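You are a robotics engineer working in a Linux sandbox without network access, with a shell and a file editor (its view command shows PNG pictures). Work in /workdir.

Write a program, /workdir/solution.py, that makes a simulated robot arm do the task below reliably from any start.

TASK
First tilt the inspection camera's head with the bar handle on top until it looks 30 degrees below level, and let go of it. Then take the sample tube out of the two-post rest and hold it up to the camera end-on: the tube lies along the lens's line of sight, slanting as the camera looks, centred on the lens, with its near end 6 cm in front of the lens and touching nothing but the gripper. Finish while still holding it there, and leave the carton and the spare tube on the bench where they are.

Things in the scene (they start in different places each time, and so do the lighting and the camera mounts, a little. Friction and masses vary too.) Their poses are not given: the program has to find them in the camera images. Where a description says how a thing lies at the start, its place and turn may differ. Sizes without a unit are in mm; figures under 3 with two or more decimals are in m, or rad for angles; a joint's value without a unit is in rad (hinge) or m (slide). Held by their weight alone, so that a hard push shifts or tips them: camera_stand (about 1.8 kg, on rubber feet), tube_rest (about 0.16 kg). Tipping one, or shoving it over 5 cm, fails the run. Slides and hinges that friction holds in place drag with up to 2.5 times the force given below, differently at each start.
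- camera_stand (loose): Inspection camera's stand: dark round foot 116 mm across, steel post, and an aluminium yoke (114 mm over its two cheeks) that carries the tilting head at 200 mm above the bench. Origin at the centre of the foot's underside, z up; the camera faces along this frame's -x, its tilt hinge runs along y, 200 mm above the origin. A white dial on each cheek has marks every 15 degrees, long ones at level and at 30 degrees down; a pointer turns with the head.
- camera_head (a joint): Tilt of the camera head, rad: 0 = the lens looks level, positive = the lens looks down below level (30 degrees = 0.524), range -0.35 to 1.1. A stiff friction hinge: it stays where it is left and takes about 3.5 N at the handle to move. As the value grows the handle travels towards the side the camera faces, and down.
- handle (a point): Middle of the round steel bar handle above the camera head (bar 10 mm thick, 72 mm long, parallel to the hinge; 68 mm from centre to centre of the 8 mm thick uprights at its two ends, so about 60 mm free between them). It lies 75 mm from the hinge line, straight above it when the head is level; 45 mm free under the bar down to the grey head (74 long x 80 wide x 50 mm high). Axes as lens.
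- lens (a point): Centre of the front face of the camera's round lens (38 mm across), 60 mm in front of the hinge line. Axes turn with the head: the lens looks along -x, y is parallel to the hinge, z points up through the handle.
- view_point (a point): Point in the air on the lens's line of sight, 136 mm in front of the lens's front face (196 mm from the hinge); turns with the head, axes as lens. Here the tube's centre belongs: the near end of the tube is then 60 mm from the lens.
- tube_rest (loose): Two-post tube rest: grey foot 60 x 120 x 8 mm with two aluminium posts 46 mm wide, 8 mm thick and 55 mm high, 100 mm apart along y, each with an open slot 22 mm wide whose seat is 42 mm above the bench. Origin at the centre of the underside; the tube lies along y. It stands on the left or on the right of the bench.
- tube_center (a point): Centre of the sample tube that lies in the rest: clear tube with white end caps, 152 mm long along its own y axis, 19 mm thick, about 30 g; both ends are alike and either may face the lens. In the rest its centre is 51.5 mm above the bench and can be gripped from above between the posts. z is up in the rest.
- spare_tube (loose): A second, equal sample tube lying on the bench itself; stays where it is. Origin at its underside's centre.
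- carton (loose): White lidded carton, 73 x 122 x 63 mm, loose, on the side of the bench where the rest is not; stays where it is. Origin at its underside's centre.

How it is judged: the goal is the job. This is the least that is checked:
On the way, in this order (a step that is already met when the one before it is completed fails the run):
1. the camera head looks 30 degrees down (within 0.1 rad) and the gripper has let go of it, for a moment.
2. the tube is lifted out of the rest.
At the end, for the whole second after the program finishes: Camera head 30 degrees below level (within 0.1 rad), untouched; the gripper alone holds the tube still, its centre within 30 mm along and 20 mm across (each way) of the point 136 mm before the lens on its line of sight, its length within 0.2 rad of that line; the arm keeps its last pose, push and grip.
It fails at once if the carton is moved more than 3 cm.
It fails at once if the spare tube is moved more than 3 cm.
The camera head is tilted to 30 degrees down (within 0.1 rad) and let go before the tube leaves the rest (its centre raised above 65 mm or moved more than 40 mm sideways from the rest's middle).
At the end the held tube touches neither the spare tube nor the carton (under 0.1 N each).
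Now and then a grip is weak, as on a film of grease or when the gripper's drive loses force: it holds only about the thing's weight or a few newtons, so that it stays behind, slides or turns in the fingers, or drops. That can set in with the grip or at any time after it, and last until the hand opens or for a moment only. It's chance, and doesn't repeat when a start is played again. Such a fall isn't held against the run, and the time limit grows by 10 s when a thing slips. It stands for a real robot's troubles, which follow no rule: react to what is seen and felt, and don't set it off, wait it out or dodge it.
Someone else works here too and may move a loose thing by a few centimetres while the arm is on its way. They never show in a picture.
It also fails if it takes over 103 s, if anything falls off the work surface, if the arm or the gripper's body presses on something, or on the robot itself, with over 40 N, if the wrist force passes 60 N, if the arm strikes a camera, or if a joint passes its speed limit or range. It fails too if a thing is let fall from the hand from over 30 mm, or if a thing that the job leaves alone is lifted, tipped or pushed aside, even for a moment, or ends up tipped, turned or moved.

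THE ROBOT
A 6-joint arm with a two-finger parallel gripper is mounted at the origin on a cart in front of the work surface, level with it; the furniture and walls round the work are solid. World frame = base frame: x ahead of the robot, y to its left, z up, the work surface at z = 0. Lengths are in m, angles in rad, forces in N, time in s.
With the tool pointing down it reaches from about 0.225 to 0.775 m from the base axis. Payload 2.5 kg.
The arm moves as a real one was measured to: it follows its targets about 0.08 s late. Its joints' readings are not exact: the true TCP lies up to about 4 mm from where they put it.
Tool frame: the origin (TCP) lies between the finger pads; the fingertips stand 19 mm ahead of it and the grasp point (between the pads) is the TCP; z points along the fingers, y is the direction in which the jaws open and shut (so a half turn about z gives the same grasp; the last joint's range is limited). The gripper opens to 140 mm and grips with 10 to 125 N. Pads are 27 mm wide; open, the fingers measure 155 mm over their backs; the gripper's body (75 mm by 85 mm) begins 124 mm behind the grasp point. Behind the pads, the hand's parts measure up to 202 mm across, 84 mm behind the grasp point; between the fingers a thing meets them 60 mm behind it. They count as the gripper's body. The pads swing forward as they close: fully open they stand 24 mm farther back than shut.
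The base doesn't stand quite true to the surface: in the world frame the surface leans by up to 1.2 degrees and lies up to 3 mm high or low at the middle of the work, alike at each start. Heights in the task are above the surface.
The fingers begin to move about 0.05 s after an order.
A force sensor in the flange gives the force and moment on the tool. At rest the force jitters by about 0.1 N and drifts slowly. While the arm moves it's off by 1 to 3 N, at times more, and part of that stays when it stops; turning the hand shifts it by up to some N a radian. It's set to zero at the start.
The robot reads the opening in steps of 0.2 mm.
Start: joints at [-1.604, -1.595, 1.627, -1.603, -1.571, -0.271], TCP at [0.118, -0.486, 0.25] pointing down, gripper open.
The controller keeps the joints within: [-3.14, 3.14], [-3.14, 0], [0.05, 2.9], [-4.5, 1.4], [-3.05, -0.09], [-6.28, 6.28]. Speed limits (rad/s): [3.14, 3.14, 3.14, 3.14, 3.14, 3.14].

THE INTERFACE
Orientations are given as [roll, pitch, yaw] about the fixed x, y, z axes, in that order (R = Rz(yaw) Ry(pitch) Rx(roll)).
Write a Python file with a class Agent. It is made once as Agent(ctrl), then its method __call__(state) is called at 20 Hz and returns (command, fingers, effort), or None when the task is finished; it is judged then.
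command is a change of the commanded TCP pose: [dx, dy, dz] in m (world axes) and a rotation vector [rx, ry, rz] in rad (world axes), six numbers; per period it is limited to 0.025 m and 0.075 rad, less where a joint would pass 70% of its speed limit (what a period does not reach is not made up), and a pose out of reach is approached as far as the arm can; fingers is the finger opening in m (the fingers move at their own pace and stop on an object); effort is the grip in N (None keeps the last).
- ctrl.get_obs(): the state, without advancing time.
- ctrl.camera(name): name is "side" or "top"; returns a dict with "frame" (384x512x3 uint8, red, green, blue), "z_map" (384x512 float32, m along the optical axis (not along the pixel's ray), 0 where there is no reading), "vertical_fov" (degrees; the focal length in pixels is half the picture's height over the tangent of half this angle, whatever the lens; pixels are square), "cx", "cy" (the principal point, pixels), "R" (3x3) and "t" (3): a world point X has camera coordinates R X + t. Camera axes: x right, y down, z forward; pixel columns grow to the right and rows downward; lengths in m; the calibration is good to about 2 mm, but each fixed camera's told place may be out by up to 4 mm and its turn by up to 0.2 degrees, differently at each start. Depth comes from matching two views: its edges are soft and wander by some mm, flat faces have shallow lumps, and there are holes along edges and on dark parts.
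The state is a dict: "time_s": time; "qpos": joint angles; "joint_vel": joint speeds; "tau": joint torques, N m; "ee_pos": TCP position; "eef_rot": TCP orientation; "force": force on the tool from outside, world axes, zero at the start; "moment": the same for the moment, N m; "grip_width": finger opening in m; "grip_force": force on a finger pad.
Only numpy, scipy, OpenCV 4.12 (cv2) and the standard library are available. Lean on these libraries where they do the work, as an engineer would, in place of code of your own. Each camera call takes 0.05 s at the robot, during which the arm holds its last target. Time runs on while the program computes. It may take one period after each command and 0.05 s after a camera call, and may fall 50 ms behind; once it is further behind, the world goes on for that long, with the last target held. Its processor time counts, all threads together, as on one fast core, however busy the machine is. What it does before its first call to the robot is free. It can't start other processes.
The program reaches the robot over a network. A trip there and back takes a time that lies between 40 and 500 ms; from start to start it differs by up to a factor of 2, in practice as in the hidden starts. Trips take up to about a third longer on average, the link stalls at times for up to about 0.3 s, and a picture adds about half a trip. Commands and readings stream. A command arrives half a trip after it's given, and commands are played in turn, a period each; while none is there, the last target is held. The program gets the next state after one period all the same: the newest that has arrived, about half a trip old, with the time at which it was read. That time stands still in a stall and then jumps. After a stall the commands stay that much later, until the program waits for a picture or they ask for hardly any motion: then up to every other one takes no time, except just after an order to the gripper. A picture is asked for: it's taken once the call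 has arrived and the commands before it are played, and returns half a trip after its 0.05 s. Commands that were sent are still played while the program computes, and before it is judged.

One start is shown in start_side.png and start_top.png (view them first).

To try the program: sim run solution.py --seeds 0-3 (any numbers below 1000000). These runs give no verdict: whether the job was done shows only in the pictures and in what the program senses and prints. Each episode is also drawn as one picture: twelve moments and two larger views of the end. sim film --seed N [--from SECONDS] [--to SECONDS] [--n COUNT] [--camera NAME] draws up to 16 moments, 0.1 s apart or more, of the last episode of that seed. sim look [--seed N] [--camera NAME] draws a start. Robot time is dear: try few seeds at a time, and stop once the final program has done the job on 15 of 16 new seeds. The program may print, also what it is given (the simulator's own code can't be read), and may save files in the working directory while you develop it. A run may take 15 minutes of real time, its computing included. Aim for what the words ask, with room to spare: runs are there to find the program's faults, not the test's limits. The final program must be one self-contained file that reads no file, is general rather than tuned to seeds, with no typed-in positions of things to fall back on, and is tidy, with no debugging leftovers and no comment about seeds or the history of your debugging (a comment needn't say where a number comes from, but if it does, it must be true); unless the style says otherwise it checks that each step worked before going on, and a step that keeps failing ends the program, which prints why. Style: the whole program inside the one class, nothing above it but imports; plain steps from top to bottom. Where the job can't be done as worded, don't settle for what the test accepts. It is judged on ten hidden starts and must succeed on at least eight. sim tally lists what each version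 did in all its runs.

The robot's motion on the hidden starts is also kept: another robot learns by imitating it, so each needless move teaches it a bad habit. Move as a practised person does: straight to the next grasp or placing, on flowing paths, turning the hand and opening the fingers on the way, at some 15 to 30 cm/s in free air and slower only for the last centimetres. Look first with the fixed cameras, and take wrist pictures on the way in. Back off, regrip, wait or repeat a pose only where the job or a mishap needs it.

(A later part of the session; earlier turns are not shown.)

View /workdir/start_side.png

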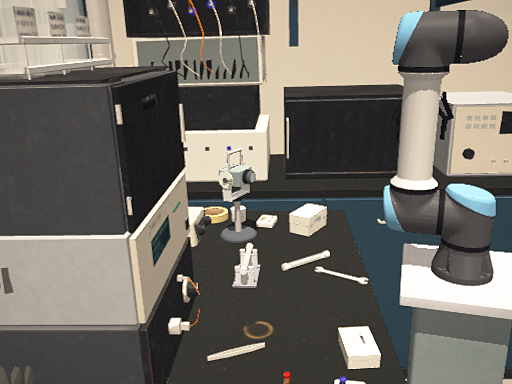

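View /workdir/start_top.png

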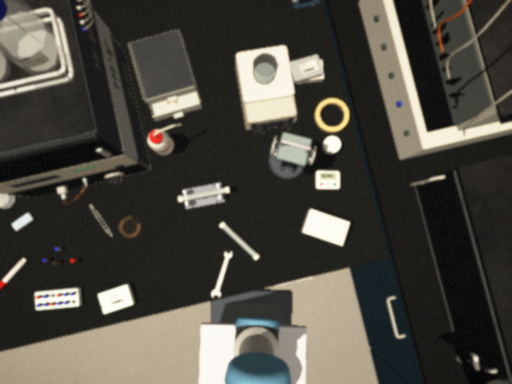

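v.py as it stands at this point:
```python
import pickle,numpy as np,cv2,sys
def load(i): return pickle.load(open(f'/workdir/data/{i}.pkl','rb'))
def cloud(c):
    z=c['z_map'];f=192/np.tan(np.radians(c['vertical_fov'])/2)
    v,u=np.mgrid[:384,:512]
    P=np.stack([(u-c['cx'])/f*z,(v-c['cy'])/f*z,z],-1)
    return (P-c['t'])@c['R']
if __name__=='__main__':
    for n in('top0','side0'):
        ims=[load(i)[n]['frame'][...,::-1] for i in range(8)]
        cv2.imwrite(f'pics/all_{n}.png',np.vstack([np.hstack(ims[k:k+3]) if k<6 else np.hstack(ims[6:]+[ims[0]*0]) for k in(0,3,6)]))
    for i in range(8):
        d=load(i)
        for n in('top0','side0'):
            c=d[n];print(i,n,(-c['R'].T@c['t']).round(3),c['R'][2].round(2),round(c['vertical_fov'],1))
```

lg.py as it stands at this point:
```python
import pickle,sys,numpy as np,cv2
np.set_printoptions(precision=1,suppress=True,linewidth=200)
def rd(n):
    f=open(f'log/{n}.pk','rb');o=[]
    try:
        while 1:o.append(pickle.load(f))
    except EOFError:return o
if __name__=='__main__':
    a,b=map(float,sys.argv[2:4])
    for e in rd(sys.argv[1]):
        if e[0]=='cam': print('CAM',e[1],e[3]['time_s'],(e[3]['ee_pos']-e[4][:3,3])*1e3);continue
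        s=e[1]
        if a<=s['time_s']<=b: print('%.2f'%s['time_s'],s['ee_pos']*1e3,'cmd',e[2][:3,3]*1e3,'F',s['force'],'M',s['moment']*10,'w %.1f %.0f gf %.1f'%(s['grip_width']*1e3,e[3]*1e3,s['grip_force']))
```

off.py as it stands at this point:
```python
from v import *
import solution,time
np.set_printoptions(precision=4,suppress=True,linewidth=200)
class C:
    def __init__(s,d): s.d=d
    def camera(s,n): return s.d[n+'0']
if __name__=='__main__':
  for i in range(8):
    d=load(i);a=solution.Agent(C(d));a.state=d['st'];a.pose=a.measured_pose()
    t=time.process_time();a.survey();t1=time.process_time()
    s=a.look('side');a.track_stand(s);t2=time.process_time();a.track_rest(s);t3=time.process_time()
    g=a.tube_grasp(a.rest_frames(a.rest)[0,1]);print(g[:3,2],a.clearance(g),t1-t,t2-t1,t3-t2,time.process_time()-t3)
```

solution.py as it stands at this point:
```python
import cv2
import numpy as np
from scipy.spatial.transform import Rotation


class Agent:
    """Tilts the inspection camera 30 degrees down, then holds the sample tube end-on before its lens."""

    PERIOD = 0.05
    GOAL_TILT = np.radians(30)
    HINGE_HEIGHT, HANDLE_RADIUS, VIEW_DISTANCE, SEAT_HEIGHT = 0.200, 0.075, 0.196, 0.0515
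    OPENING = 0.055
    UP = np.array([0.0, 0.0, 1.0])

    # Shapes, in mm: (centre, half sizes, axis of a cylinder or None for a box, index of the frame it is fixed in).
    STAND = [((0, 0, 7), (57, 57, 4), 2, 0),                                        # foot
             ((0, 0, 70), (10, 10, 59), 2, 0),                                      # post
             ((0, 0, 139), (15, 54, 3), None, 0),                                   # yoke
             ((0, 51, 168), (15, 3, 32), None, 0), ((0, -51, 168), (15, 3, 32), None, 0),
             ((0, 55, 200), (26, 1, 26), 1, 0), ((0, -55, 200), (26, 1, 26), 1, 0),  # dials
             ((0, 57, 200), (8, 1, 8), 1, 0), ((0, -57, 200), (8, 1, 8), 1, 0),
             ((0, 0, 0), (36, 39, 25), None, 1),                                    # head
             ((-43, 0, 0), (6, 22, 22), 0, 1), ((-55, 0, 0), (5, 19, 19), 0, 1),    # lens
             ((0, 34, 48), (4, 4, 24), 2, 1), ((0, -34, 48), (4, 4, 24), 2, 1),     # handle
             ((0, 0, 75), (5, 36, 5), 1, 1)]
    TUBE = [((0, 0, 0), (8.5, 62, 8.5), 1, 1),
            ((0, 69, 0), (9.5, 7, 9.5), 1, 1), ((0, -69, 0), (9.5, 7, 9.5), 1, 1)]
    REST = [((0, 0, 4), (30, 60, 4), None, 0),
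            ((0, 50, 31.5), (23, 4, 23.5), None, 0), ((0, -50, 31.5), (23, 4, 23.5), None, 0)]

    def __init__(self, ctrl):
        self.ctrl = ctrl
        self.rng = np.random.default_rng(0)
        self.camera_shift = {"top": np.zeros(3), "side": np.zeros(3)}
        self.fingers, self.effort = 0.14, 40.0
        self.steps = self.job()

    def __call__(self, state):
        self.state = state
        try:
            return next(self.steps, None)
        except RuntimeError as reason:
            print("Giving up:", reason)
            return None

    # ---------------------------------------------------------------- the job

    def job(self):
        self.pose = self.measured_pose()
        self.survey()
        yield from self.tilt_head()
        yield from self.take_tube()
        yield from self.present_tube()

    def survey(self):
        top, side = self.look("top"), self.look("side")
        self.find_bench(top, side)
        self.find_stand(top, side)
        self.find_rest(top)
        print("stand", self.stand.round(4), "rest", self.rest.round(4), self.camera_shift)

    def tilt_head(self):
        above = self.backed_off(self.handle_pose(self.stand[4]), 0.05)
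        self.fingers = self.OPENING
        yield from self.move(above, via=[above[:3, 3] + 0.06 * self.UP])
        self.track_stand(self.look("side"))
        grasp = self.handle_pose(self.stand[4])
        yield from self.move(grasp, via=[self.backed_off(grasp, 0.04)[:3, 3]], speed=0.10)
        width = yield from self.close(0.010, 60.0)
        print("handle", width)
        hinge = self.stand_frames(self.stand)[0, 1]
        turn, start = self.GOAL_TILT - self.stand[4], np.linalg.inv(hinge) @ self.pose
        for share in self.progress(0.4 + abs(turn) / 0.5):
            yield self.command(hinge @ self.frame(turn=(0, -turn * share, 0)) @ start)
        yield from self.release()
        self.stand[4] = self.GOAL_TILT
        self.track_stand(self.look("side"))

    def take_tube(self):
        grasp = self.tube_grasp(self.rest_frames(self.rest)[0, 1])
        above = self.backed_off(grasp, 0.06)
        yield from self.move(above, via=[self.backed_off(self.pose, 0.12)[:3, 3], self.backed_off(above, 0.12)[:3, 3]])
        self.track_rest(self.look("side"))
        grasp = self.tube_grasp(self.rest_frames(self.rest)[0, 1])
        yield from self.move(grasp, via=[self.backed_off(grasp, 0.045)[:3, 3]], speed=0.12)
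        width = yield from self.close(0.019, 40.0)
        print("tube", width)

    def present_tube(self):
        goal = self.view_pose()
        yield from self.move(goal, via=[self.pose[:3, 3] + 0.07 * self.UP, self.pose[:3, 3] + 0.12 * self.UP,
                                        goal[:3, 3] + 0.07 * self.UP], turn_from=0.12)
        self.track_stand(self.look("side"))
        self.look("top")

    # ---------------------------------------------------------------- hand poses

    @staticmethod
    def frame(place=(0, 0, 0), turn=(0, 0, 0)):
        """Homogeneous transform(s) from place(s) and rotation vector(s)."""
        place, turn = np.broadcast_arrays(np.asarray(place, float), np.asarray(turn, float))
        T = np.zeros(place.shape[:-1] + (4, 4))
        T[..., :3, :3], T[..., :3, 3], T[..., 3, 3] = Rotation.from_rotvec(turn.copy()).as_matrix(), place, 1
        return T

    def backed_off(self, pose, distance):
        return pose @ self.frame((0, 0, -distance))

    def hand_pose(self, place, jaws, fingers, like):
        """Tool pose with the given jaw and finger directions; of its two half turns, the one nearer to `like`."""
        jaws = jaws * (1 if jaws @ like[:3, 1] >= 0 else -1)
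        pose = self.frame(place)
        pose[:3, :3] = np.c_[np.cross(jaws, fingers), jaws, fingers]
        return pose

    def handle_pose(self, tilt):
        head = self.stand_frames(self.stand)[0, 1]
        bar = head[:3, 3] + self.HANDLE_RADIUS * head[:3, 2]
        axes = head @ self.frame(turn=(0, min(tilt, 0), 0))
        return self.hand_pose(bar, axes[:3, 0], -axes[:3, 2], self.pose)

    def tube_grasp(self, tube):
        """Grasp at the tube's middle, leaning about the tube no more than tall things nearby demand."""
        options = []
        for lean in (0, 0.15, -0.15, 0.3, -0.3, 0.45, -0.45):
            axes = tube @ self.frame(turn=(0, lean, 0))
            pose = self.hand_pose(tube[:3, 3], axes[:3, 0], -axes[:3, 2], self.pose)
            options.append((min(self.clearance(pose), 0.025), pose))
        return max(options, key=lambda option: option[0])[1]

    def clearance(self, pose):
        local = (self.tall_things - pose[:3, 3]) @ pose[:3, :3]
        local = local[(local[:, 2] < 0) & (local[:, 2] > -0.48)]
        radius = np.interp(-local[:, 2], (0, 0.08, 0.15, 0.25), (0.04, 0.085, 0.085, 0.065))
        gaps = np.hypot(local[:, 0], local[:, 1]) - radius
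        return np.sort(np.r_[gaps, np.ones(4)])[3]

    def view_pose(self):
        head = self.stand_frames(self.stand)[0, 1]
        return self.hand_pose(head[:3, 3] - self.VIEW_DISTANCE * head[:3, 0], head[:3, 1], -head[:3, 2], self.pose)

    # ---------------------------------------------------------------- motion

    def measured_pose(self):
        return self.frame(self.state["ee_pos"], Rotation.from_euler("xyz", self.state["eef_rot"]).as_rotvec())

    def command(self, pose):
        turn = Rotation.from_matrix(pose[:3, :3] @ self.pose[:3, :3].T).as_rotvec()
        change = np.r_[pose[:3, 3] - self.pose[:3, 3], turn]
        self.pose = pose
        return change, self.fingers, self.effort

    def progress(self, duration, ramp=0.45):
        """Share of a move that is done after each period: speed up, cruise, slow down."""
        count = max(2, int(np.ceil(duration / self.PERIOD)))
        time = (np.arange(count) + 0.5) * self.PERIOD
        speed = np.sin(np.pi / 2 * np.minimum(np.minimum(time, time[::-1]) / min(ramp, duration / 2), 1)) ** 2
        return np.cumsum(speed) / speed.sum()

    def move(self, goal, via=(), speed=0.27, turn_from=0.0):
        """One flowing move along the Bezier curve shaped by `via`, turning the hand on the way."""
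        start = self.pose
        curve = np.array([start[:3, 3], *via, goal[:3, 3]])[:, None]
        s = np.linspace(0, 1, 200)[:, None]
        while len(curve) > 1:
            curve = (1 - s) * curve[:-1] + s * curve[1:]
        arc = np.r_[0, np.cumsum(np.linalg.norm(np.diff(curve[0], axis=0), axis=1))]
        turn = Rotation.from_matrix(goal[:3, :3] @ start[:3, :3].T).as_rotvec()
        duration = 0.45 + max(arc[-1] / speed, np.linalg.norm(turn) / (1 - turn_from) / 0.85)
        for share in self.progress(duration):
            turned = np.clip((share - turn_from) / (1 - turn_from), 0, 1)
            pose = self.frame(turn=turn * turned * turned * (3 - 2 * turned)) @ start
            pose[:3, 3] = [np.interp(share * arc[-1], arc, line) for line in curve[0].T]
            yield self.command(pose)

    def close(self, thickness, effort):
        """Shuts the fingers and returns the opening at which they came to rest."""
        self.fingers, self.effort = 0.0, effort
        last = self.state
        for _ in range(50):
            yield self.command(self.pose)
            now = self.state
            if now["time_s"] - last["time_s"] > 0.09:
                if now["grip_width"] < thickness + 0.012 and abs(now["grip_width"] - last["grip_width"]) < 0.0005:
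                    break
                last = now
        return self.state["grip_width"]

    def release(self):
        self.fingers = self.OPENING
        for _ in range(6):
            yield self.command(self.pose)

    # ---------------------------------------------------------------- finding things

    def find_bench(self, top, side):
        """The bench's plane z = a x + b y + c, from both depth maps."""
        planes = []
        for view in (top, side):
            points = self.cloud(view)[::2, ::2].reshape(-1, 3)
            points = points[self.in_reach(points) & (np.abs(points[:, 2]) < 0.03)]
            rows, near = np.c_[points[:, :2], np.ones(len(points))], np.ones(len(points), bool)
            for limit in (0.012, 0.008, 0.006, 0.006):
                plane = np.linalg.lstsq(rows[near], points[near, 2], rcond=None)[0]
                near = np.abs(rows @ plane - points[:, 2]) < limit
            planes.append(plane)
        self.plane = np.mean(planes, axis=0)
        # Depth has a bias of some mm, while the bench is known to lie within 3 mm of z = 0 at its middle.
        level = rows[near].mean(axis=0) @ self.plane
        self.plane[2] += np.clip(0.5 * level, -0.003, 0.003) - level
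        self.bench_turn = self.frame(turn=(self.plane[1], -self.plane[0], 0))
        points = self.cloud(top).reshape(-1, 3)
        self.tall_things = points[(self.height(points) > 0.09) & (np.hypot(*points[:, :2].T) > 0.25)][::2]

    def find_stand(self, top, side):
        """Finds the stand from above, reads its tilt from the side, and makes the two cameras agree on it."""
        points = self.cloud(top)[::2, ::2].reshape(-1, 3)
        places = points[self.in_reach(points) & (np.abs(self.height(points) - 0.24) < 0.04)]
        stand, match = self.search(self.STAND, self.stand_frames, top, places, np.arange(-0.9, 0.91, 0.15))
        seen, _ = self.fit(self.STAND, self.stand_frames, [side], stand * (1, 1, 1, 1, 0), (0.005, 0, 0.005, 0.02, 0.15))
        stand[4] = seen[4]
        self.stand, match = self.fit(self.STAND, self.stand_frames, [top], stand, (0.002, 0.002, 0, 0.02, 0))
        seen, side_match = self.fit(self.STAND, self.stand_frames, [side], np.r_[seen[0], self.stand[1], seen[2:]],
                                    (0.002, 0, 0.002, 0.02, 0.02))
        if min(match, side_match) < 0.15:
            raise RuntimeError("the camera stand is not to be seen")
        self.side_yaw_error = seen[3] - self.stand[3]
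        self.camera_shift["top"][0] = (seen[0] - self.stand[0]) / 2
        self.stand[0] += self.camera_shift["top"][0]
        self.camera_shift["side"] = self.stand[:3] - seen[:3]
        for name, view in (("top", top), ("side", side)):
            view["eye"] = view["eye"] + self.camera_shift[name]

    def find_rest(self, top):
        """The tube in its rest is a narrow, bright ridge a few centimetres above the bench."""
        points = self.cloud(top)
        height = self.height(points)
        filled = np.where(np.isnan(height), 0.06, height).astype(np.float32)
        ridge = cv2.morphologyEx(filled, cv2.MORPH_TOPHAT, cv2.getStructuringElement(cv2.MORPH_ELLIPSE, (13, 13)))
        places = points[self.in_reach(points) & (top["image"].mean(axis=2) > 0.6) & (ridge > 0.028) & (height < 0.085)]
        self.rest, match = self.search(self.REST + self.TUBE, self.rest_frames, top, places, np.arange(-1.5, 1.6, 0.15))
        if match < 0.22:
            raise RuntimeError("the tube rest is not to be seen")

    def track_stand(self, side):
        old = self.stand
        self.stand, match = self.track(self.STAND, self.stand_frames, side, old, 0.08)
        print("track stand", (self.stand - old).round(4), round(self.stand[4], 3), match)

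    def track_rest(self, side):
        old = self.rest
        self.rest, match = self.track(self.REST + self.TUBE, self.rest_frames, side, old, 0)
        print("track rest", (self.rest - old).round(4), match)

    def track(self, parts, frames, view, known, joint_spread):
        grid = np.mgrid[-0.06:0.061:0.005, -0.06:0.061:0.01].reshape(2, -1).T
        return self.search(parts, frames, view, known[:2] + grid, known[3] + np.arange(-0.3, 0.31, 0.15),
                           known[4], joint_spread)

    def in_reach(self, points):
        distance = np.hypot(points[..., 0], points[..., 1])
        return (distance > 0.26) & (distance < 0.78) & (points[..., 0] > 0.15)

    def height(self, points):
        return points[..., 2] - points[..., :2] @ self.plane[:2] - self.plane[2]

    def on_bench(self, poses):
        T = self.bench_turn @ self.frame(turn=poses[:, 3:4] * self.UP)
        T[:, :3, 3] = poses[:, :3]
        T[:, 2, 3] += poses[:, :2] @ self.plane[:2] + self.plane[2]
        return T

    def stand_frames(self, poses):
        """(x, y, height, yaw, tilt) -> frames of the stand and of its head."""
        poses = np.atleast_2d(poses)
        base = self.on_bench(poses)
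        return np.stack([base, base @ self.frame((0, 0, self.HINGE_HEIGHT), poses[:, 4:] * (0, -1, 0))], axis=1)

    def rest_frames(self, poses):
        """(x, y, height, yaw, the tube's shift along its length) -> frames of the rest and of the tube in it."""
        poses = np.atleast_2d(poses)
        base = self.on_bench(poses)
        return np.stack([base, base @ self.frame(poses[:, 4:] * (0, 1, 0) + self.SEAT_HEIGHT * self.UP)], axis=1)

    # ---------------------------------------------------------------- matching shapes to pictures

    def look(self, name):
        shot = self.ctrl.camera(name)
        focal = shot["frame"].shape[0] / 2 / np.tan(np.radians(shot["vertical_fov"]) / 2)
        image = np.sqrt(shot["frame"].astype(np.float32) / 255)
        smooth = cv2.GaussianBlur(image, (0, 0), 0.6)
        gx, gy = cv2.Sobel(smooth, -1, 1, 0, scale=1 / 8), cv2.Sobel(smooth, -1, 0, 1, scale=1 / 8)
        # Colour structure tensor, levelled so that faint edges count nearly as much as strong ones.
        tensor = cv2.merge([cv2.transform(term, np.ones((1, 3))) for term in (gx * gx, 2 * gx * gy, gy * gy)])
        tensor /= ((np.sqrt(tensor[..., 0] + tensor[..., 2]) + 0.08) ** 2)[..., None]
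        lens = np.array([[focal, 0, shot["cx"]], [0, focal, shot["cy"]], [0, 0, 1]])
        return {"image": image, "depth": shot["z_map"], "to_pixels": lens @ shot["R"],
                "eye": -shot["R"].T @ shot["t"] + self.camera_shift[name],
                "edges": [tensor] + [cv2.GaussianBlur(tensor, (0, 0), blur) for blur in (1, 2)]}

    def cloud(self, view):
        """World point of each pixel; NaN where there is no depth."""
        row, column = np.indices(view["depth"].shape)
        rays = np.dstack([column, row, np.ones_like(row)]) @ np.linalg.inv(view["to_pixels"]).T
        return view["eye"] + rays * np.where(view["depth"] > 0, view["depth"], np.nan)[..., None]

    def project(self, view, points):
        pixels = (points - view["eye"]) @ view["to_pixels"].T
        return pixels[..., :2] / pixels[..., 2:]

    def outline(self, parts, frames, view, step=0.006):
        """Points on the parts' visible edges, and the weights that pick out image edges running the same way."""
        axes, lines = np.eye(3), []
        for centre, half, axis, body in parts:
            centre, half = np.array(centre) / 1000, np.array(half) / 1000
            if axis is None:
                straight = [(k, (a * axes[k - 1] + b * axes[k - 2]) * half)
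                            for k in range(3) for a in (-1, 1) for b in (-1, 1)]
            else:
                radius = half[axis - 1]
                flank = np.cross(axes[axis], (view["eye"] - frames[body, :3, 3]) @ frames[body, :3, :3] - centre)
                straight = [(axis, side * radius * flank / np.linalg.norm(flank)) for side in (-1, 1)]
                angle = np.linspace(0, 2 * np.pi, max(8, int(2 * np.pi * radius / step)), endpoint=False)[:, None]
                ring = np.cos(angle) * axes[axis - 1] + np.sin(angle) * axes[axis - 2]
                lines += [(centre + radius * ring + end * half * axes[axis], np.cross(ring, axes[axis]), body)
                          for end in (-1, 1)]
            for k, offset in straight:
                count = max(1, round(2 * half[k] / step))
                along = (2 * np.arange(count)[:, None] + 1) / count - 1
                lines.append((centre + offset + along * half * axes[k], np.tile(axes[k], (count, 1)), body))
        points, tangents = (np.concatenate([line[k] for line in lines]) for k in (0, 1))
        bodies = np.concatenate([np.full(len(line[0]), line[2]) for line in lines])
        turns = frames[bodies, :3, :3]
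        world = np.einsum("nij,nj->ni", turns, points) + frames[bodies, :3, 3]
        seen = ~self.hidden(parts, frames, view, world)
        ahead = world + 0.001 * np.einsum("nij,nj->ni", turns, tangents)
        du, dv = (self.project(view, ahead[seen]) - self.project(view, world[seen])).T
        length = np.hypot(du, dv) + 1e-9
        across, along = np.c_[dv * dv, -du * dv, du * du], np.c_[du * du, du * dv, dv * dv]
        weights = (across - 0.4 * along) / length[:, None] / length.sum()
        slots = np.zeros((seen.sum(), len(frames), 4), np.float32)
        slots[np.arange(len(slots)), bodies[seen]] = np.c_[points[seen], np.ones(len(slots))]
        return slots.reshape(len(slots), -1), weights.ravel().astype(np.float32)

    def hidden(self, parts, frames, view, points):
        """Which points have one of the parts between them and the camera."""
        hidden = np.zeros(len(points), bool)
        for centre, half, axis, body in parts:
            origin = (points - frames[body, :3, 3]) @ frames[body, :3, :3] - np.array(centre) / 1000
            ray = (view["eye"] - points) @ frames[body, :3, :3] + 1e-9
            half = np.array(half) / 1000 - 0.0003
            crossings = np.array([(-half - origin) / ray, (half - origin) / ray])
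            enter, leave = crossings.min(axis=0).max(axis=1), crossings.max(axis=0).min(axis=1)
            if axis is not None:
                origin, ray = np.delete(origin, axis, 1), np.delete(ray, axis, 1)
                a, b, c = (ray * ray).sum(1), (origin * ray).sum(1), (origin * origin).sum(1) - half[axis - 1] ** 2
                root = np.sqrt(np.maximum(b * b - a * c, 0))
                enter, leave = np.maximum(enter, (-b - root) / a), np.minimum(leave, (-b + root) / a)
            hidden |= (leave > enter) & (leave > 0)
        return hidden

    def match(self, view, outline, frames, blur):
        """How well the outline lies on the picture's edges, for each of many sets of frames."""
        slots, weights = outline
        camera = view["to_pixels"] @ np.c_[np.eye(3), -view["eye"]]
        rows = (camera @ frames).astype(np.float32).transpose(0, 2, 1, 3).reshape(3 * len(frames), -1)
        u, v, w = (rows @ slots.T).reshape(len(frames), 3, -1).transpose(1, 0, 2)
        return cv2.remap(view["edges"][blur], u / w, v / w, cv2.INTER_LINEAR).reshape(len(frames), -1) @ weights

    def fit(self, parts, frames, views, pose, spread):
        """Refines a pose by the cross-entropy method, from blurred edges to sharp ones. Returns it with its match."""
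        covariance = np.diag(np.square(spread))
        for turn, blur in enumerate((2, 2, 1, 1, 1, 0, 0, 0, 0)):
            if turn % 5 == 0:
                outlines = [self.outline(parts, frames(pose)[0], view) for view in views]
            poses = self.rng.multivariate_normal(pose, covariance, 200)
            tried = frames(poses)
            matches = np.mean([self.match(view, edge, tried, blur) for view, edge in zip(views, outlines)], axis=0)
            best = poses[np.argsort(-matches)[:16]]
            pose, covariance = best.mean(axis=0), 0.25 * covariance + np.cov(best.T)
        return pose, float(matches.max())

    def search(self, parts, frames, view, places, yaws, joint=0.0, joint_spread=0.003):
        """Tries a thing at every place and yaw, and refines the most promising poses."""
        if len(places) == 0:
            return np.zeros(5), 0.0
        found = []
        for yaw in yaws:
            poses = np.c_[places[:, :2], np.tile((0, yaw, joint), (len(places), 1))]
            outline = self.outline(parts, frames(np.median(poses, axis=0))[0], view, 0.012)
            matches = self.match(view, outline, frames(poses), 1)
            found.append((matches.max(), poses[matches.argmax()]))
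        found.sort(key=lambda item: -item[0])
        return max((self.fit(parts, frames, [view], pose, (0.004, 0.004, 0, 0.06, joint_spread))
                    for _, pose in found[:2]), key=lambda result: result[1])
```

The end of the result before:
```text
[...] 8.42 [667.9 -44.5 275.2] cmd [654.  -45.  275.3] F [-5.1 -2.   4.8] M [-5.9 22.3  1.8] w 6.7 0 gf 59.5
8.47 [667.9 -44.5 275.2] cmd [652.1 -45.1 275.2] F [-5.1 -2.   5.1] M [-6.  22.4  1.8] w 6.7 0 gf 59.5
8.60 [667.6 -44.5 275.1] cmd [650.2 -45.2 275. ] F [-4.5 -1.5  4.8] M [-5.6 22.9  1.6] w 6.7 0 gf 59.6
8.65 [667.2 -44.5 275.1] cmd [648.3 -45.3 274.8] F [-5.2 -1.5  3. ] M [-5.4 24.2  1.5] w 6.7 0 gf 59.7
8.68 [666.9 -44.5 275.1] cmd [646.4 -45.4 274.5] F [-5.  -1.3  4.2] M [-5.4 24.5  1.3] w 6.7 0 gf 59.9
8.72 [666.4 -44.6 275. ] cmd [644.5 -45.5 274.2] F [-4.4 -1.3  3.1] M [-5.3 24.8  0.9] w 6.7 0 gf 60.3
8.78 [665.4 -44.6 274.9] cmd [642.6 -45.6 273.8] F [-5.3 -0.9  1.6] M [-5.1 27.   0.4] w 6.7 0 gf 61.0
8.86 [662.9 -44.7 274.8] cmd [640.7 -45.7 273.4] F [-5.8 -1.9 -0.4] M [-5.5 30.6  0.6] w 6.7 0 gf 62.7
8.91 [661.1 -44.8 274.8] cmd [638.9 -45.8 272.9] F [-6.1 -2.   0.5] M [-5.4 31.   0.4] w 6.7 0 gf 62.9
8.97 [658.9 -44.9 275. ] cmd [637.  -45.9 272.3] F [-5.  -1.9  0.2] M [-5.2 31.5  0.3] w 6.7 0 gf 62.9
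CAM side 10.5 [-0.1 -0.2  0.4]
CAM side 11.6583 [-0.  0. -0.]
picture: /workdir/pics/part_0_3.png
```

```bash
cd /workdir; cp solution.py v1.py; python3 - <<'E'
s=open('v1.py').read()
def between(a,b): return s[s.index(a):s.index(b)]
head='''import cv2
import numpy as np
from scipy.spatial.transform import Rotation


class Agent:
    """Tilts the inspection camera 30 degrees down, then holds the sample tube end-on before its lens."""

    PERIOD = 0.05
    UP = np.array([0.0, 0.0, 1.0])
    GOAL_TILT = np.radians(30)
    FLEX = 0.035  # rad by which the head stays behind the hand, as the fingers give
    HINGE_HEIGHT, HANDLE_RADIUS, VIEW_DISTANCE = 0.200, 0.075, 0.196
    SEAT_HEIGHT, TUBE_RADIUS, BAR_THICKNESS, FINGERTIP = 0.0515, 0.0095, 0.010, 0.019

'''+between('    # Shapes, in mm','\n    def __init__')+'''    HAND = [((0, 15, -25), (15, 5, 45), None, 0), ((0, -15, -25), (15, 5, 45), None, 0),  # only hides the tube
            ((0, 0, -100), (20, 60, 40), None, 0), ((0, 0, -250), (48, 48, 126), 2, 0)]

'''+between('    def __init__','    # ---------------------------------------------------------------- the job')
job='''    # ---------------------------------------------------------------- the job

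    def job(self):
        self.pose = self.measured_pose()
        self.survey()
        yield from self.tilt_head()
        held = yield from self.take_from_rest(self.backed_off(self.pose, 0.14))
        for _ in range(3):
            if held and (yield from self.present_tube()):
                return
            held = yield from self.retrieve_tube()
        if not (held and (yield from self.present_tube())):
            raise RuntimeError("the tube will not stay in the fingers")

    def survey(self):
        top, side = self.look("top"), self.look("side")
        self.find_bench(top, side)
        self.find_stand(top, side)
        if not self.find_rest(top):
            raise RuntimeError("no tube is to be seen in a rest")
        self.first_top = top
        # Later side pictures are read against this one, so that the side camera's own errors cancel.
        self.stand_bias = self.fit(self.STAND, self.stand_frames, [side], self.stand,
                                   (0.002, 0.002, 0, 0.02, 0))[0] - self.stand
        self.rest_bias = self.fit(self.REST + self.TUBE, self.rest_frames, [side], self.rest,
                                  (0.003, 0.006, 0, 0.02, 0))[0] - self.rest

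    def tilt_head(self):
        """Turns the head by its handle and lets go. The wide opening leaves room for a stand that was shifted."""
        self.fingers = 0.11
        grasp = self.handle_pose()
        above = grasp[:3, 3] + 0.11 * self.UP
        yield from self.move(grasp, via=[(self.pose[:3, 3] + 3 * above) / 4, above, above])
        self.track_stand([self.look("side")], [self.stand[4]])
        for _ in range(4):
            before = self.stand[4]
            if not self.is_at(self.handle_pose(), 0.003, 0.06):
                yield from self.move(self.handle_pose(), speed=0.15)
            held, offset = yield from self.close(self.BAR_THICKNESS, 60.0)
            if held:
                yield from self.turn_head(offset)
            yield from self.release(0.07)
            self.track_stand([self.look("side")], np.linspace(before, self.GOAL_TILT, 3))
            if abs(self.stand[4] - self.GOAL_TILT) < 0.055:
                return
            print(f"The head is at {self.stand[4]:.2f} rad: taking the handle again.")
        raise RuntimeError("the camera head will not come to 30 degrees")

    def turn_head(self, offset):
        """Carries the handle round the hinge. `offset` is how far from the hand's middle the bar was felt."""
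        turn = self.GOAL_TILT - self.stand[4]
        turn += np.copysign(self.FLEX, turn)
        hinge = self.stand_frames(self.stand)[0, 1]
        grip = np.linalg.inv(hinge) @ self.pose
        for share in self.progress(0.5 + abs(turn) / 0.55):
            yield self.command(self.frame(offset * min(3 * share, 1)) @ hinge
                               @ self.frame(turn=(0, -turn * share, 0)) @ grip)
        if np.linalg.norm(offset) < 0.009:  # small enough to be the cameras' error rather than a shifted stand
            for place in (self.stand, self.rest, self.first_top["eye"], *self.camera_shift.values()):
                place[:2] += offset[:2]

    def take_from_rest(self, way_out):
        """Hovers over the rest to see whether it was shifted, then grips the tube. Returns whether it is held."""
        self.fingers = 0.06
        above = self.backed_off(self.tube_grasp(self.rest_frames(self.rest)[0, 1]), 0.055)
        yield from self.move(above, via=[way_out[:3, 3], self.backed_off(above, 0.12)[:3, 3]])
        if not self.track_rest(self.look("side")):
            return False
        tube = self.rest_frames(self.rest)[0, 1]
        grasp = self.tube_grasp(tube)
        over = self.backed_off(grasp, 0.05)[:3, 3]
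        yield from self.move(grasp, via=[over, over], speed=0.13)
        return (yield from self.grip_tube(tube))

    def grip_tube(self, tube):
        held, _ = yield from self.close(2 * self.TUBE_RADIUS, 50.0)
        self.in_hand = np.r_[(np.linalg.inv(self.pose) @ tube)[:3, 3] * (1, 0, 1), 0]
        return held

    def present_tube(self):
        """Lifts the tube to the lens and checks it there. Returns False if it has to be taken anew."""
        start, slips = self.pose[:3, 3], 0
        via = [start + 0.08 * self.UP, start + 0.11 * self.UP, self.view_pose()[:3, 3] + 0.06 * self.UP]
        yield from self.move(self.view_pose(), via, turn_from=0.15, carrying=True)
        for _ in range(5):
            views = [] if self.is_empty() else [self.look("top"), self.look("side")]
            if self.is_empty():
                print("The tube has slipped out of the fingers.")
                return False
            self.track_stand(views, [self.stand[4]])
            if abs(self.stand[4] - self.GOAL_TILT) > 0.1:
                raise RuntimeError("the camera head has left its 30 degrees")
            seen, slipped = self.track_tube(views)
            slips += slipped
            if not seen or slips > 1 or abs(self.in_hand[0]) > 0.045 or abs(self.in_hand[3]) > 0.45:
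                print("The tube is not firm in the fingers: setting it down.")
                yield from self.set_down()
                return False
            if slipped:
                print("The tube has shifted in the fingers: gripping harder.")
                self.effort = 100.0
            elif self.is_at(self.view_pose(), 0.010, 0.08):
                print(f"Done: the tube is before the lens, which looks {np.degrees(self.stand[4]):.0f} degrees down.")
                return True
            yield from self.move(self.view_pose(), speed=0.1, carrying=True)
        raise RuntimeError("the tube will not come into line with the lens")

    def set_down(self):
        """Lays the tube on the nearest bare patch of bench."""
        here = self.pose[:3, 3]
        hand = self.upright_pose(here)
        things = self.things(self.first_top)
        spots = here[:2] + np.mgrid[-0.2:0.21:0.02, -0.2:0.21:0.02].reshape(2, -1).T
        spots = spots[self.in_reach(spots)]
        line = np.outer(self.in_hand[0] + np.array([-0.06, 0, 0.06]), hand[:2, 0])
        room = cKDTree(things[:, :2]).query(spots[:, None] + line)[0].min(axis=1)
        spot = spots[np.argmax(np.minimum(room, 0.08) - 0.05 * np.linalg.norm(spots - here[:2], axis=1))]
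        hand[:3, 3] = self.on_bench(np.array([[*spot, self.FINGERTIP + 0.008, 0]]))[0, :3, 3]
        self.effort = 15.0
        above = hand[:3, 3] + 0.1 * self.UP
        yield from self.move(hand, via=[above, above], speed=0.15, carrying=True)
        yield from self.release(0.045)

    def retrieve_tube(self):
        """Swings the arm out of the cameras' way, finds the tube and grips it again. Returns whether it is held."""
        yield from self.release(0.045)
        here = self.pose[:3, 3]
        bearing = np.arctan2(here[1], here[0]) - 0.9
        aside = self.upright_pose((0.36 * np.cos(bearing), 0.36 * np.sin(bearing), 0.2))
        yield from self.move(aside, via=[self.backed_off(self.pose, 0.15)[:3, 3]])
        top = self.look("top")
        if self.find_rest(top):
            return (yield from self.take_from_rest(self.pose))
        tube = self.find_loose_tube(top, self.look("side"))
        grasp = self.loose_grasp(tube, top)
        above = self.backed_off(grasp, 0.12)[:3, 3]
        yield from self.move(grasp, via=[above, above, above], speed=0.2)
        return (yield from self.grip_tube(tube))

'''
poses=between('    # ---------------------------------------------------------------- hand poses','    def handle_pose')+'''    def upright_pose(self, place):
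        jaws = self.pose[:3, 1] * (1, 1, 0)
        return self.hand_pose(place, jaws / np.linalg.norm(jaws), -self.UP)

    def handle_pose(self):
        """Jaws across the bar, fingers along the uprights, but never leaning away from the robot."""
        head = self.stand_frames(self.stand)[0, 1]
        axes = head @ self.frame(turn=(0, min(self.stand[4], 0), 0))
        return self.hand_pose(head[:3, 3] + self.HANDLE_RADIUS * head[:3, 2], axes[:3, 0], -axes[:3, 2])

    def tube_grasp(self, tube):
        """Grasp at the tube's middle, leaning about the tube no more than tall things nearby demand."""
        leaning = [tube @ self.frame(turn=(0, lean, 0)) for lean in (0, 0.15, -0.15, 0.3, -0.3, 0.45, -0.45, 0.6, -0.6)]
        grasp = max((self.hand_pose(tube[:3, 3], axes[:3, 0], -axes[:3, 2]) for axes in leaning),
                    key=lambda pose: min(self.clearance(pose), 0.02))
        if self.clearance(grasp) < -0.01:
            raise RuntimeError("there is no room for the hand over the rest")
        return grasp

    def loose_grasp(self, tube, top):
        """Grasp where the fingers meet nothing beside the tube, with their tips just clear of the bench."""
        beside = (self.things(top) - tube[:3, 3]) @ tube[:3, :3]
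        beside = beside[(np.abs(np.abs(beside[:, 0]) - 0.028) < 0.012) & (beside[:, 2] > -0.025)]
        along = min((0, 0.015, -0.015, 0.03, -0.03), key=lambda y: np.sum(np.abs(beside[:, 1] - y) < 0.02) // 4)
        grasp = self.hand_pose(tube[:3, 3] + along * tube[:3, 1], tube[:3, 0], -tube[:3, 2])
        tips = self.height(grasp[:3, 3] + self.FINGERTIP * grasp[:3, 2]) - 0.014 * abs(grasp[2, 0])
        grasp = self.backed_off(grasp, max(0.005 - tips, 0))
        if self.clearance(grasp) < -0.01:
            raise RuntimeError("there is no room for the hand over the fallen tube")
        return grasp

    def clearance(self, pose):
        """Gap between tall things and the hand and wrist, ignoring a few stray depth readings."""
'''+between('        local = (self.tall_things','    def view_pose')+'''    def view_pose(self):
        """Hand pose that puts the tube, as it lies in the fingers, on the lens's line of sight."""
        head = self.stand_frames(self.stand)[0, 1]
        hand = self.hand_pose(head[:3, 3] - self.VIEW_DISTANCE * head[:3, 0], head[:3, 1], -head[:3, 2])
        return hand @ np.linalg.inv(self.frame(self.in_hand[:3], (0, self.in_hand[3], 0)))

    def is_at(self, pose, distance, angle):
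        gap = np.linalg.inv(self.pose) @ pose
        return np.linalg.norm(gap[:3, 3]) < distance and Rotation.from_matrix(gap[:3, :3]).magnitude() < angle

'''
poses=poses.replace("fingers, like):","fingers):").replace("jaws @ like[:3, 1]","jaws @ self.pose[:3, 1]").replace("the one nearer to `like`","the nearer one")
motion=between('    # ---------------------------------------------------------------- motion','    def progress')+'''    def progress(self, duration):
        """Share of a move that is done after each period: speed up, cruise, and slow down more gently."""
        time = (np.arange(int(np.ceil(duration / self.PERIOD))) + 0.5) * self.PERIOD
        speed = np.sin(np.pi / 2 * np.minimum(np.minimum(time / 0.4, time[::-1] / 0.6), 1)) ** 2
        return np.cumsum(speed) / speed.sum()

    def move(self, goal, via=(), speed=0.27, turn_from=0.0, carrying=False):
        """One flowing move along the Bezier curve shaped by `via`. Brakes if a carried tube is lost."""
'''+between('        start = self.pose\n        curve','        duration = 0.45')+'''        shares = list(self.progress(0.5 + max(arc[-1] / speed, np.linalg.norm(turn) / (1 - turn_from) / 0.8)))
        done = 0.0
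        while shares:
            if carrying and self.is_empty():
                carrying = False
                shares = list(np.minimum(done + (shares[0] - done) * np.cumsum(np.linspace(0.9, 0.1, 6)), 1))
            done = shares.pop(0)
            turned = np.clip((done - turn_from) / (1 - turn_from), 0, 1)
            pose = self.frame(turn=turn * turned * turned * (3 - 2 * turned)) @ start
            pose[:3, 3] = [np.interp(done * arc[-1], arc, line) for line in curve[0].T]
            yield self.command(pose)

    def close(self, thickness, effort):
        """Shuts the fingers, gently at the end. Returns whether they hold the thing firmly, and where it stood
        from the hand's middle, judged by the opening at which the first pad met it."""
        self.effort, gentle = effort, thickness + 0.02
        free, offset, last = self.state, None, self.state
        for _ in range(70):
            self.fingers = max(self.fingers - 0.012, gentle) if self.fingers > gentle else max(self.fingers - 0.002, 0)
            yield self.command(self.pose)
            now = self.state
            if offset is None:
                push = (now["moment"] - free["moment"]) @ self.pose[:3, 0]
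                if now["grip_width"] > gentle + 0.012 or (abs(push) < 0.15 and now["grip_force"] < 5):
                    free = now
                else:
                    gap = ((free["grip_width"] + now["grip_width"]) / 2 - thickness - 0.001) / 2
                    offset = -np.sign(push) * np.clip(gap, 0, 0.015) * self.pose[:3, 1]
            if now["time_s"] - last["time_s"] > 0.09:
                if now["grip_width"] < gentle - 0.004 and abs(now["grip_width"] - last["grip_width"]) < 0.0005 \\
                        and (now["grip_force"] > 0.8 * effort or now["grip_width"] < 0.002):
                    break
                last = now
        self.fingers = 0.0
        held = 0.35 * thickness < now["grip_width"] < thickness + 0.01 and now["grip_force"] > 0.3 * effort
        return held, np.zeros(3) if offset is None else offset

    def release(self, opening):
        self.fingers = opening
        for _ in range(5):
            yield self.command(self.pose)

    def is_empty(self):
        return self.state["grip_width"] < 0.008

'''
find=between('    # ---------------------------------------------------------------- finding things','    def find_stand')+'''    def find_stand(self, top, side):
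        """Finds the stand from above, reads its tilt from the side, and makes the two cameras agree on it."""
        shape = self.STAND, self.stand_frames
        points = self.cloud(top)[::2, ::2].reshape(-1, 3)
        places = points[self.in_reach(points) & (np.abs(self.height(points) - 0.24) < 0.04)] * (1, 1, 0)
        stand, _ = self.search(*shape, [top], places, np.arange(-0.9, 0.91, 0.15), [0], (0.004, 0.004, 0, 0.06, 0.1))
        seen, _ = self.search(*shape, [side], stand[:3] + self.grid(0.008, 0.004)[:, [0, 2, 1]], [stand[3]],
                              np.arange(-0.3, 0.41, 0.1), (0.003, 0, 0.003, 0.02, 0.05))
        self.stand, top_match = self.fit(*shape, [top], np.r_[stand[:4], seen[4]], (0.002, 0.002, 0, 0.02, 0))
        seen[1] = self.stand[1]
        seen, side_match = self.fit(*shape, [side], seen, (0.002, 0, 0.002, 0.02, 0.02))
        if min(top_match, side_match) < 0.15:
            raise RuntimeError("the camera stand is not to be seen")
        self.camera_shift["top"][0] = (seen[0] - self.stand[0]) / 2
        self.stand[0] += self.camera_shift["top"][0]
        self.stand[4] = seen[4]
        self.camera_shift["side"] = self.stand[:3] - seen[:3]
        top["eye"] += self.camera_shift["top"]
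        side["eye"] += self.camera_shift["side"]

    def find_rest(self, top):
        """Looks for the rest with the tube in it: a narrow, bright ridge a few centimetres above the bench."""
        points = self.cloud(top)
        height = self.height(points)
        filled = np.where(np.isnan(height), 0.06, height).astype(np.float32)
        ridge = cv2.morphologyEx(filled, cv2.MORPH_TOPHAT, cv2.getStructuringElement(cv2.MORPH_ELLIPSE, (13, 13)))
        places = points[self.in_reach(points) & top["bright"] & (ridge > 0.028) & (height < 0.085)] * (1, 1, 0)
        rest, match = self.search(self.REST + self.TUBE, self.rest_frames, [top], places,
                                  np.arange(-1.5, 1.6, 0.15), [0], (0.004, 0.004, 0, 0.06, 0.005))
        if match < 0.22:
            return False
        tube = self.rest_frames(rest)[0, 1]
        column, row = np.rint(self.project(top, tube[:3, 3] + np.outer(np.linspace(-0.03, 0.03, 15), tube[:3, 1]))).T
        if np.median(filled[row.astype(int), column.astype(int)]) < 0.03:
            return False
        self.rest = rest
        return True

    def find_loose_tube(self, top, side):
        """Frame of the fallen tube: the one that is new since the first picture and is not the spare."""
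        shape, yaws = (self.TUBE, self.loose_frames), np.arange(-1.5, 1.6, 0.1)
        spread = (0.003, 0.003, 0, 0.04, 0)
        places = self.things(self.first_top)
        places = places[self.in_reach(places) & (self.height(places) < 0.03)][::4]
        spare, first = self.search(*shape, [self.first_top], places * (1, 1, 0) + (0, 0, self.TUBE_RADIUS), yaws, [0], spread)
        if self.fit(*shape, [top], spare, spread)[1] < 0.7 * first:
            spare, _ = self.search(*shape, [top], spare[:3] + self.grid(0.048, 0.004),
                                   spare[3] + np.arange(-0.3, 0.31, 0.1), [0], spread)
        points = self.cloud(top)
        from_spare = (points - spare[:3]) @ self.loose_frames(spare)[0, 1, :3, :3]
        is_spare = (np.abs(from_spare[..., 0]) < 0.012) & (np.abs(from_spare[..., 1]) < 0.085)
        on_rest = np.linalg.norm(points[..., :2] - self.rest[:2], axis=2) < 0.07
        places = points[top["bright"] & (~self.first_top["bright"] | on_rest) & ~is_spare
                        & self.in_reach(points) & (self.height(points) < 0.09)]
        places[:, 2] = np.maximum(self.height(places) - 0.005, self.TUBE_RADIUS)
        tube, match = self.search(*shape, [top], places, yaws, [0], spread)
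        if match < 0.25:
            raise RuntimeError("the fallen tube is not to be seen within reach")
        lying = self.fit(*shape, [top, side], np.r_[tube[:2], self.TUBE_RADIUS, tube[3], 0], spread)
        propped = self.search(*shape, [top, side], tube[:3] + self.grid(0.024, 0.004)[:, [2, 2, 0]], [tube[3]],
                              np.arange(-0.5, 0.51, 0.1), (0.003, 0.003, 0.003, 0.02, 0.04))
        is_propped = propped[0][2] > 0.016 and propped[1] > 1.1 * lying[1]
        return self.loose_frames((propped if is_propped else lying)[0])[0, 1]

    def track_stand(self, views, tilts):
        bias = self.stand_bias / len(views)
        seen, match = self.search(self.STAND, self.stand_frames, views, self.stand[:3] + self.grid(0.055, 0.005),
                                  self.stand[3] + np.array([-0.2, 0, 0.2]), tilts, (0.003, 0.005, 0, 0.07, 0.06))
        if match < 0.15:
            raise RuntimeError("the camera stand is no longer to be seen")
        self.stand = seen - bias

    def track_rest(self, side):
        seen, match = self.search(self.REST + self.TUBE, self.rest_frames, [side], self.rest[:3] + self.grid(0.06, 0.005),
                                  self.rest[3] + np.arange(-0.3, 0.31, 0.15), [self.rest[4]], (0.003, 0.005, 0, 0.06, 0))
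        if match < 0.18:
            return False
        self.rest = seen - self.rest_bias
        return True

    def track_tube(self, views):
        """Measures how the tube lies in the fingers. Returns whether it was seen, and whether it has slipped."""
        shape, spread = (self.TUBE + self.HAND, self.held_frames), (0.004, 0.003, 0.004, 0.04)
        before = self.in_hand
        near = self.fit(*shape, views, before, spread)
        far = self.search(*shape, views, self.grid(0.06, 0.004)[:, [0, 2, 1]], np.arange(-1.2, 1.21, 0.15), [0], spread)
        self.in_hand, match = far if far[1] > 1.1 * near[1] else near
        change = np.abs(self.in_hand - before)
        return match > 0.15, bool(max(change[0], change[2]) > 0.010 or change[3] > 0.08)

    def things(self, top):
        """Points of everything that is not bare bench."""
        points = self.cloud(top)
        return points[np.isfinite(points[..., 2]) & (top["bright"] | (np.abs(self.height(points)) > 0.025))]

    @staticmethod
    def grid(reach, step):
        line = np.arange(-reach, reach + step / 2, step)
        return np.array([(a, b, 0) for a in line for b in line])

'''+between('    def in_reach','    # ---------------------------------------------------------------- matching')+'''    def loose_frames(self, poses):
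        """(x, y, height, yaw, pitch) -> frames of the tube's place and of the tube."""
        poses = np.atleast_2d(poses)
        base = self.on_bench(poses)
        return np.stack([base, base @ self.frame(turn=poses[:, 4:] * (1, 0, 0))], axis=1)

    def held_frames(self, poses):
        """(x, y, z in the hand, turn between the pads) -> frames of the hand and of the tube in it."""
        poses = np.atleast_2d(poses)
        tube = self.pose @ self.frame(poses[:, :3], poses[:, 3:] * (0, 1, 0)) @ self.frame(turn=np.pi / 2 * self.UP)
        return np.stack([np.broadcast_to(self.pose, tube.shape), tube], axis=1)

'''
match=s[s.index('    # ---------------------------------------------------------------- matching'):s.index('    def search')]+'''    def search(self, parts, frames, views, places, yaws, joints, spread):
        """Tries a thing at every place, yaw and joint value, and refines the most promising poses."""
        if len(places) == 0:
            return np.zeros(len(spread)), 0.0
        found = []
        for yaw in yaws:
            for joint in joints:
                poses = np.c_[places, np.tile((yaw, joint), (len(places), 1))][:, :len(spread)]
                tried, middle = frames(poses), frames(np.median(poses, axis=0))[0]
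                matches = sum(self.match(view, self.outline(parts, middle, view, 0.012), tried, 1) for view in views)
                found.append((matches.max(), poses[matches.argmax()]))
        found.sort(key=lambda item: -item[0])
        return max((self.fit(parts, frames, views, pose, spread) for _, pose in found[:2]), key=lambda fit: fit[1])
'''
match=match.replace('''        shot = self.ctrl.camera(name)
''','''        """Takes a picture, for which the arm comes to rest."""
        shot = self.ctrl.camera(name)
        self.state = self.ctrl.get_obs()
        if np.abs(self.state["joint_vel"]).max() < 0.02 and not self.is_at(self.measured_pose(), 0.003, 0.02):
            self.pose = self.measured_pose()  # the controller cut a command short
''').replace('{"image": image, "depth"','{"bright": image.mean(axis=2) > 0.62, "depth"').replace('''        for centre, half, axis, body in parts:
            centre, half = np''','''        for centre, half, axis, body in (part for part in parts if part not in self.HAND):
            centre, half = np''')
head=head.replace("from scipy.spatial.transform","from scipy.spatial import cKDTree\nfrom scipy.spatial.transform")
open('solution.py','w').write(head+job+poses+motion+find+match)
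E
cat > off.py <<'E'
from v import *
import solution,time
from lg import rd
np.set_printoptions(precision=4,suppress=True,linewidth=200)
class C:
    def __init__(s,d): s.d=d
    def camera(s,n): return s.d[n+'0']
    def get_obs(s): return s.d['st']
def mk(d):
    a=solution.Agent(C(d));a.state=d['st'];a.pose=a.measured_pose();a.survey();return a
if __name__=='__main__':
  for i in range(8):
    t=time.process_time();a=mk(load(i));t1=time.process_time()
    print(a.stand,a.rest,a.stand_bias,a.rest_bias)
    s=a.look('side');a.track_stand([s],[0,.25,.5]);t2=time.process_time();a.track_rest(s);t3=time.process_time()
    g=a.tube_grasp(a.rest_frames(a.rest)[0,1]);print(a.stand,a.rest,g[:3,2],round(a.clearance(g),3),np.array([t1-t,t2-t1,t3-t2,time.process_time()-t3]))
  for n in(0,1):
    c=[e for e in rd(n) if e[0]=='cam'];a=mk({'top0':c[0][2],'side0':c[1][2],'st':c[0][3]})
    a.ctrl.d={'top0':c[-1][2],'side0':c[-2][2],'st':c[-1][3]};a.pose=c[-1][4];v=[a.look('top'),a.look('side')]
    t=time.process_time();a.track_stand(v,[.5]);a.in_hand=np.zeros(4);print(a.stand,a.track_tube(v),a.in_hand,time.process_time()-t,a.fit(a.TUBE+a.HAND,a.held_frames,v,a.in_hand,[.002]*4))
E
OMP_NUM_THREADS=1 OPENBLAS_NUM_THREADS=1 python3 off.py
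```

```text
[ 0.6405 -0.0531 -0.     -0.2865  0.1291] [ 0.538   0.3162  0.      0.2184 -0.0065] [ 0.0001 -0.0001  0.      0.0168 -0.    ] [ 0.0024 -0.004  -0.     -0.0054 -0.    ]
[ 0.6406 -0.0534 -0.     -0.2872  0.1316] [ 0.538   0.3162  0.      0.218  -0.0065] [ 0.4185  0.0884 -0.9039] 0.037 [0.5681 0.1382 0.0474 0.0181]
[ 0.622   0.04   -0.     -0.2565  0.0639] [ 0.5001 -0.1537  0.     -0.1521  0.0018] [-0.0001  0.0002 -0.      0.0299  0.    ] [ 0.0008 -0.0044  0.     -0.0127  0.    ]
[ 0.622   0.04    0.     -0.2559  0.0648] [ 0.5    -0.1537  0.     -0.1521  0.0018] [-0.0017 -0.0048 -1.    ] 0.09 [0.5169 0.1242 0.0348 0.0138]
[ 0.6577 -0.0482 -0.      0.0547 -0.1358] [0.4466 0.3288 0.     0.0086 0.008 ] [-0.      0.0001  0.     -0.0001  0.    ] [-0.0008  0.004   0.     -0.0038  0.    ]
[ 0.6577 -0.0482  0.      0.0547 -0.1363] [0.4466 0.3288 0.     0.0088 0.008 ] [-0.0057 -0.0099 -0.9999] 0.065 [0.5012 0.1344 0.0447 0.0119]
[ 0.6323  0.0884 -0.      0.2962  0.0136] [ 0.4725 -0.2172  0.     -0.0481  0.0002] [ 0.     -0.      0.     -0.0102 -0.    ] [ 0.0028 -0.0049  0.     -0.0096  0.    ]
[0.6323 0.0883 0.     0.2952 0.0133] [ 0.4725 -0.2172  0.     -0.0483  0.0002] [-0.0046 -0.0077 -1.    ] 0.148 [0.4569 0.115  0.0377 0.0118]
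[ 0.6095 -0.0372  0.     -0.249   0.0608] [ 0.447   0.2951 -0.      0.815  -0.0016] [ 0.0002 -0.0005  0.      0.0306 -0.    ] [ 0.001  -0.0036  0.      0.0017  0.    ]
[ 0.6095 -0.0372  0.     -0.2493  0.063 ] [ 0.447   0.2951 -0.      0.8154 -0.0016] [-0.006  -0.0065 -1.    ] 0.074 [0.4847 0.1294 0.0383 0.0121]
[ 0.6196  0.0091 -0.     -0.0662  0.2145] [ 0.3884 -0.288   0.      0.4452  0.0029] [ 0.      0.     -0.      0.0043  0.    ] [-0.0005 -0.004   0.      0.0078 -0.    ]
[ 0.6195  0.0093 -0.     -0.066   0.2152] [ 0.3885 -0.2883  0.      0.4445  0.0029] [-0.0016 -0.0088 -1.    ] 0.117 [0.4864 0.139  0.0373 0.0126]
[ 0.6389  0.0824  0.     -0.1594 -0.0468] [ 0.4521 -0.1539 -0.      0.6399  0.0008] [-0.0001  0.0001  0.      0.021  -0.    ] [ 0.0009 -0.009   0.      0.0113 -0.    ]
[ 0.639   0.0822 -0.     -0.1585 -0.0461] [ 0.4522 -0.1542 -0.      0.6393  0.0008] [-0.0023 -0.0085 -1.    ] 0.173 [0.4818 0.1219 0.0342 0.0121]
[ 0.6425  0.0093 -0.     -0.1244 -0.1411] [ 0.5388  0.1968 -0.     -0.4026  0.0051] [-0.0001  0.0001  0.      0.0178  0.    ] [ 0.0009 -0.0003 -0.     -0.0012 -0.    ]
[ 0.6426  0.0089 -0.     -0.1228 -0.1421] [ 0.5388  0.1968 -0.     -0.4028  0.0051] [-0.0006 -0.0061 -1.    ] 0.062 [0.4633 0.1388 0.0372 0.0135]
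[ 0.6407 -0.0529 -0.     -0.2751  0.4515] (True, False) [ 0.0013 -0.0028 -0.0017 -0.0027] 0.2228615610000002 (array([ 0.0013, -0.0027, -0.0017, -0.0021]), 0.38521915674209595)
[0.6325 0.0864 0.     0.2731 0.4642] (True, False) [-0.0047  0.0058 -0.0007 -0.0009] 0.2043126449999999 (array([-0.0046,  0.0057, -0.0007, -0.0011]), 0.39503538608551025)
```

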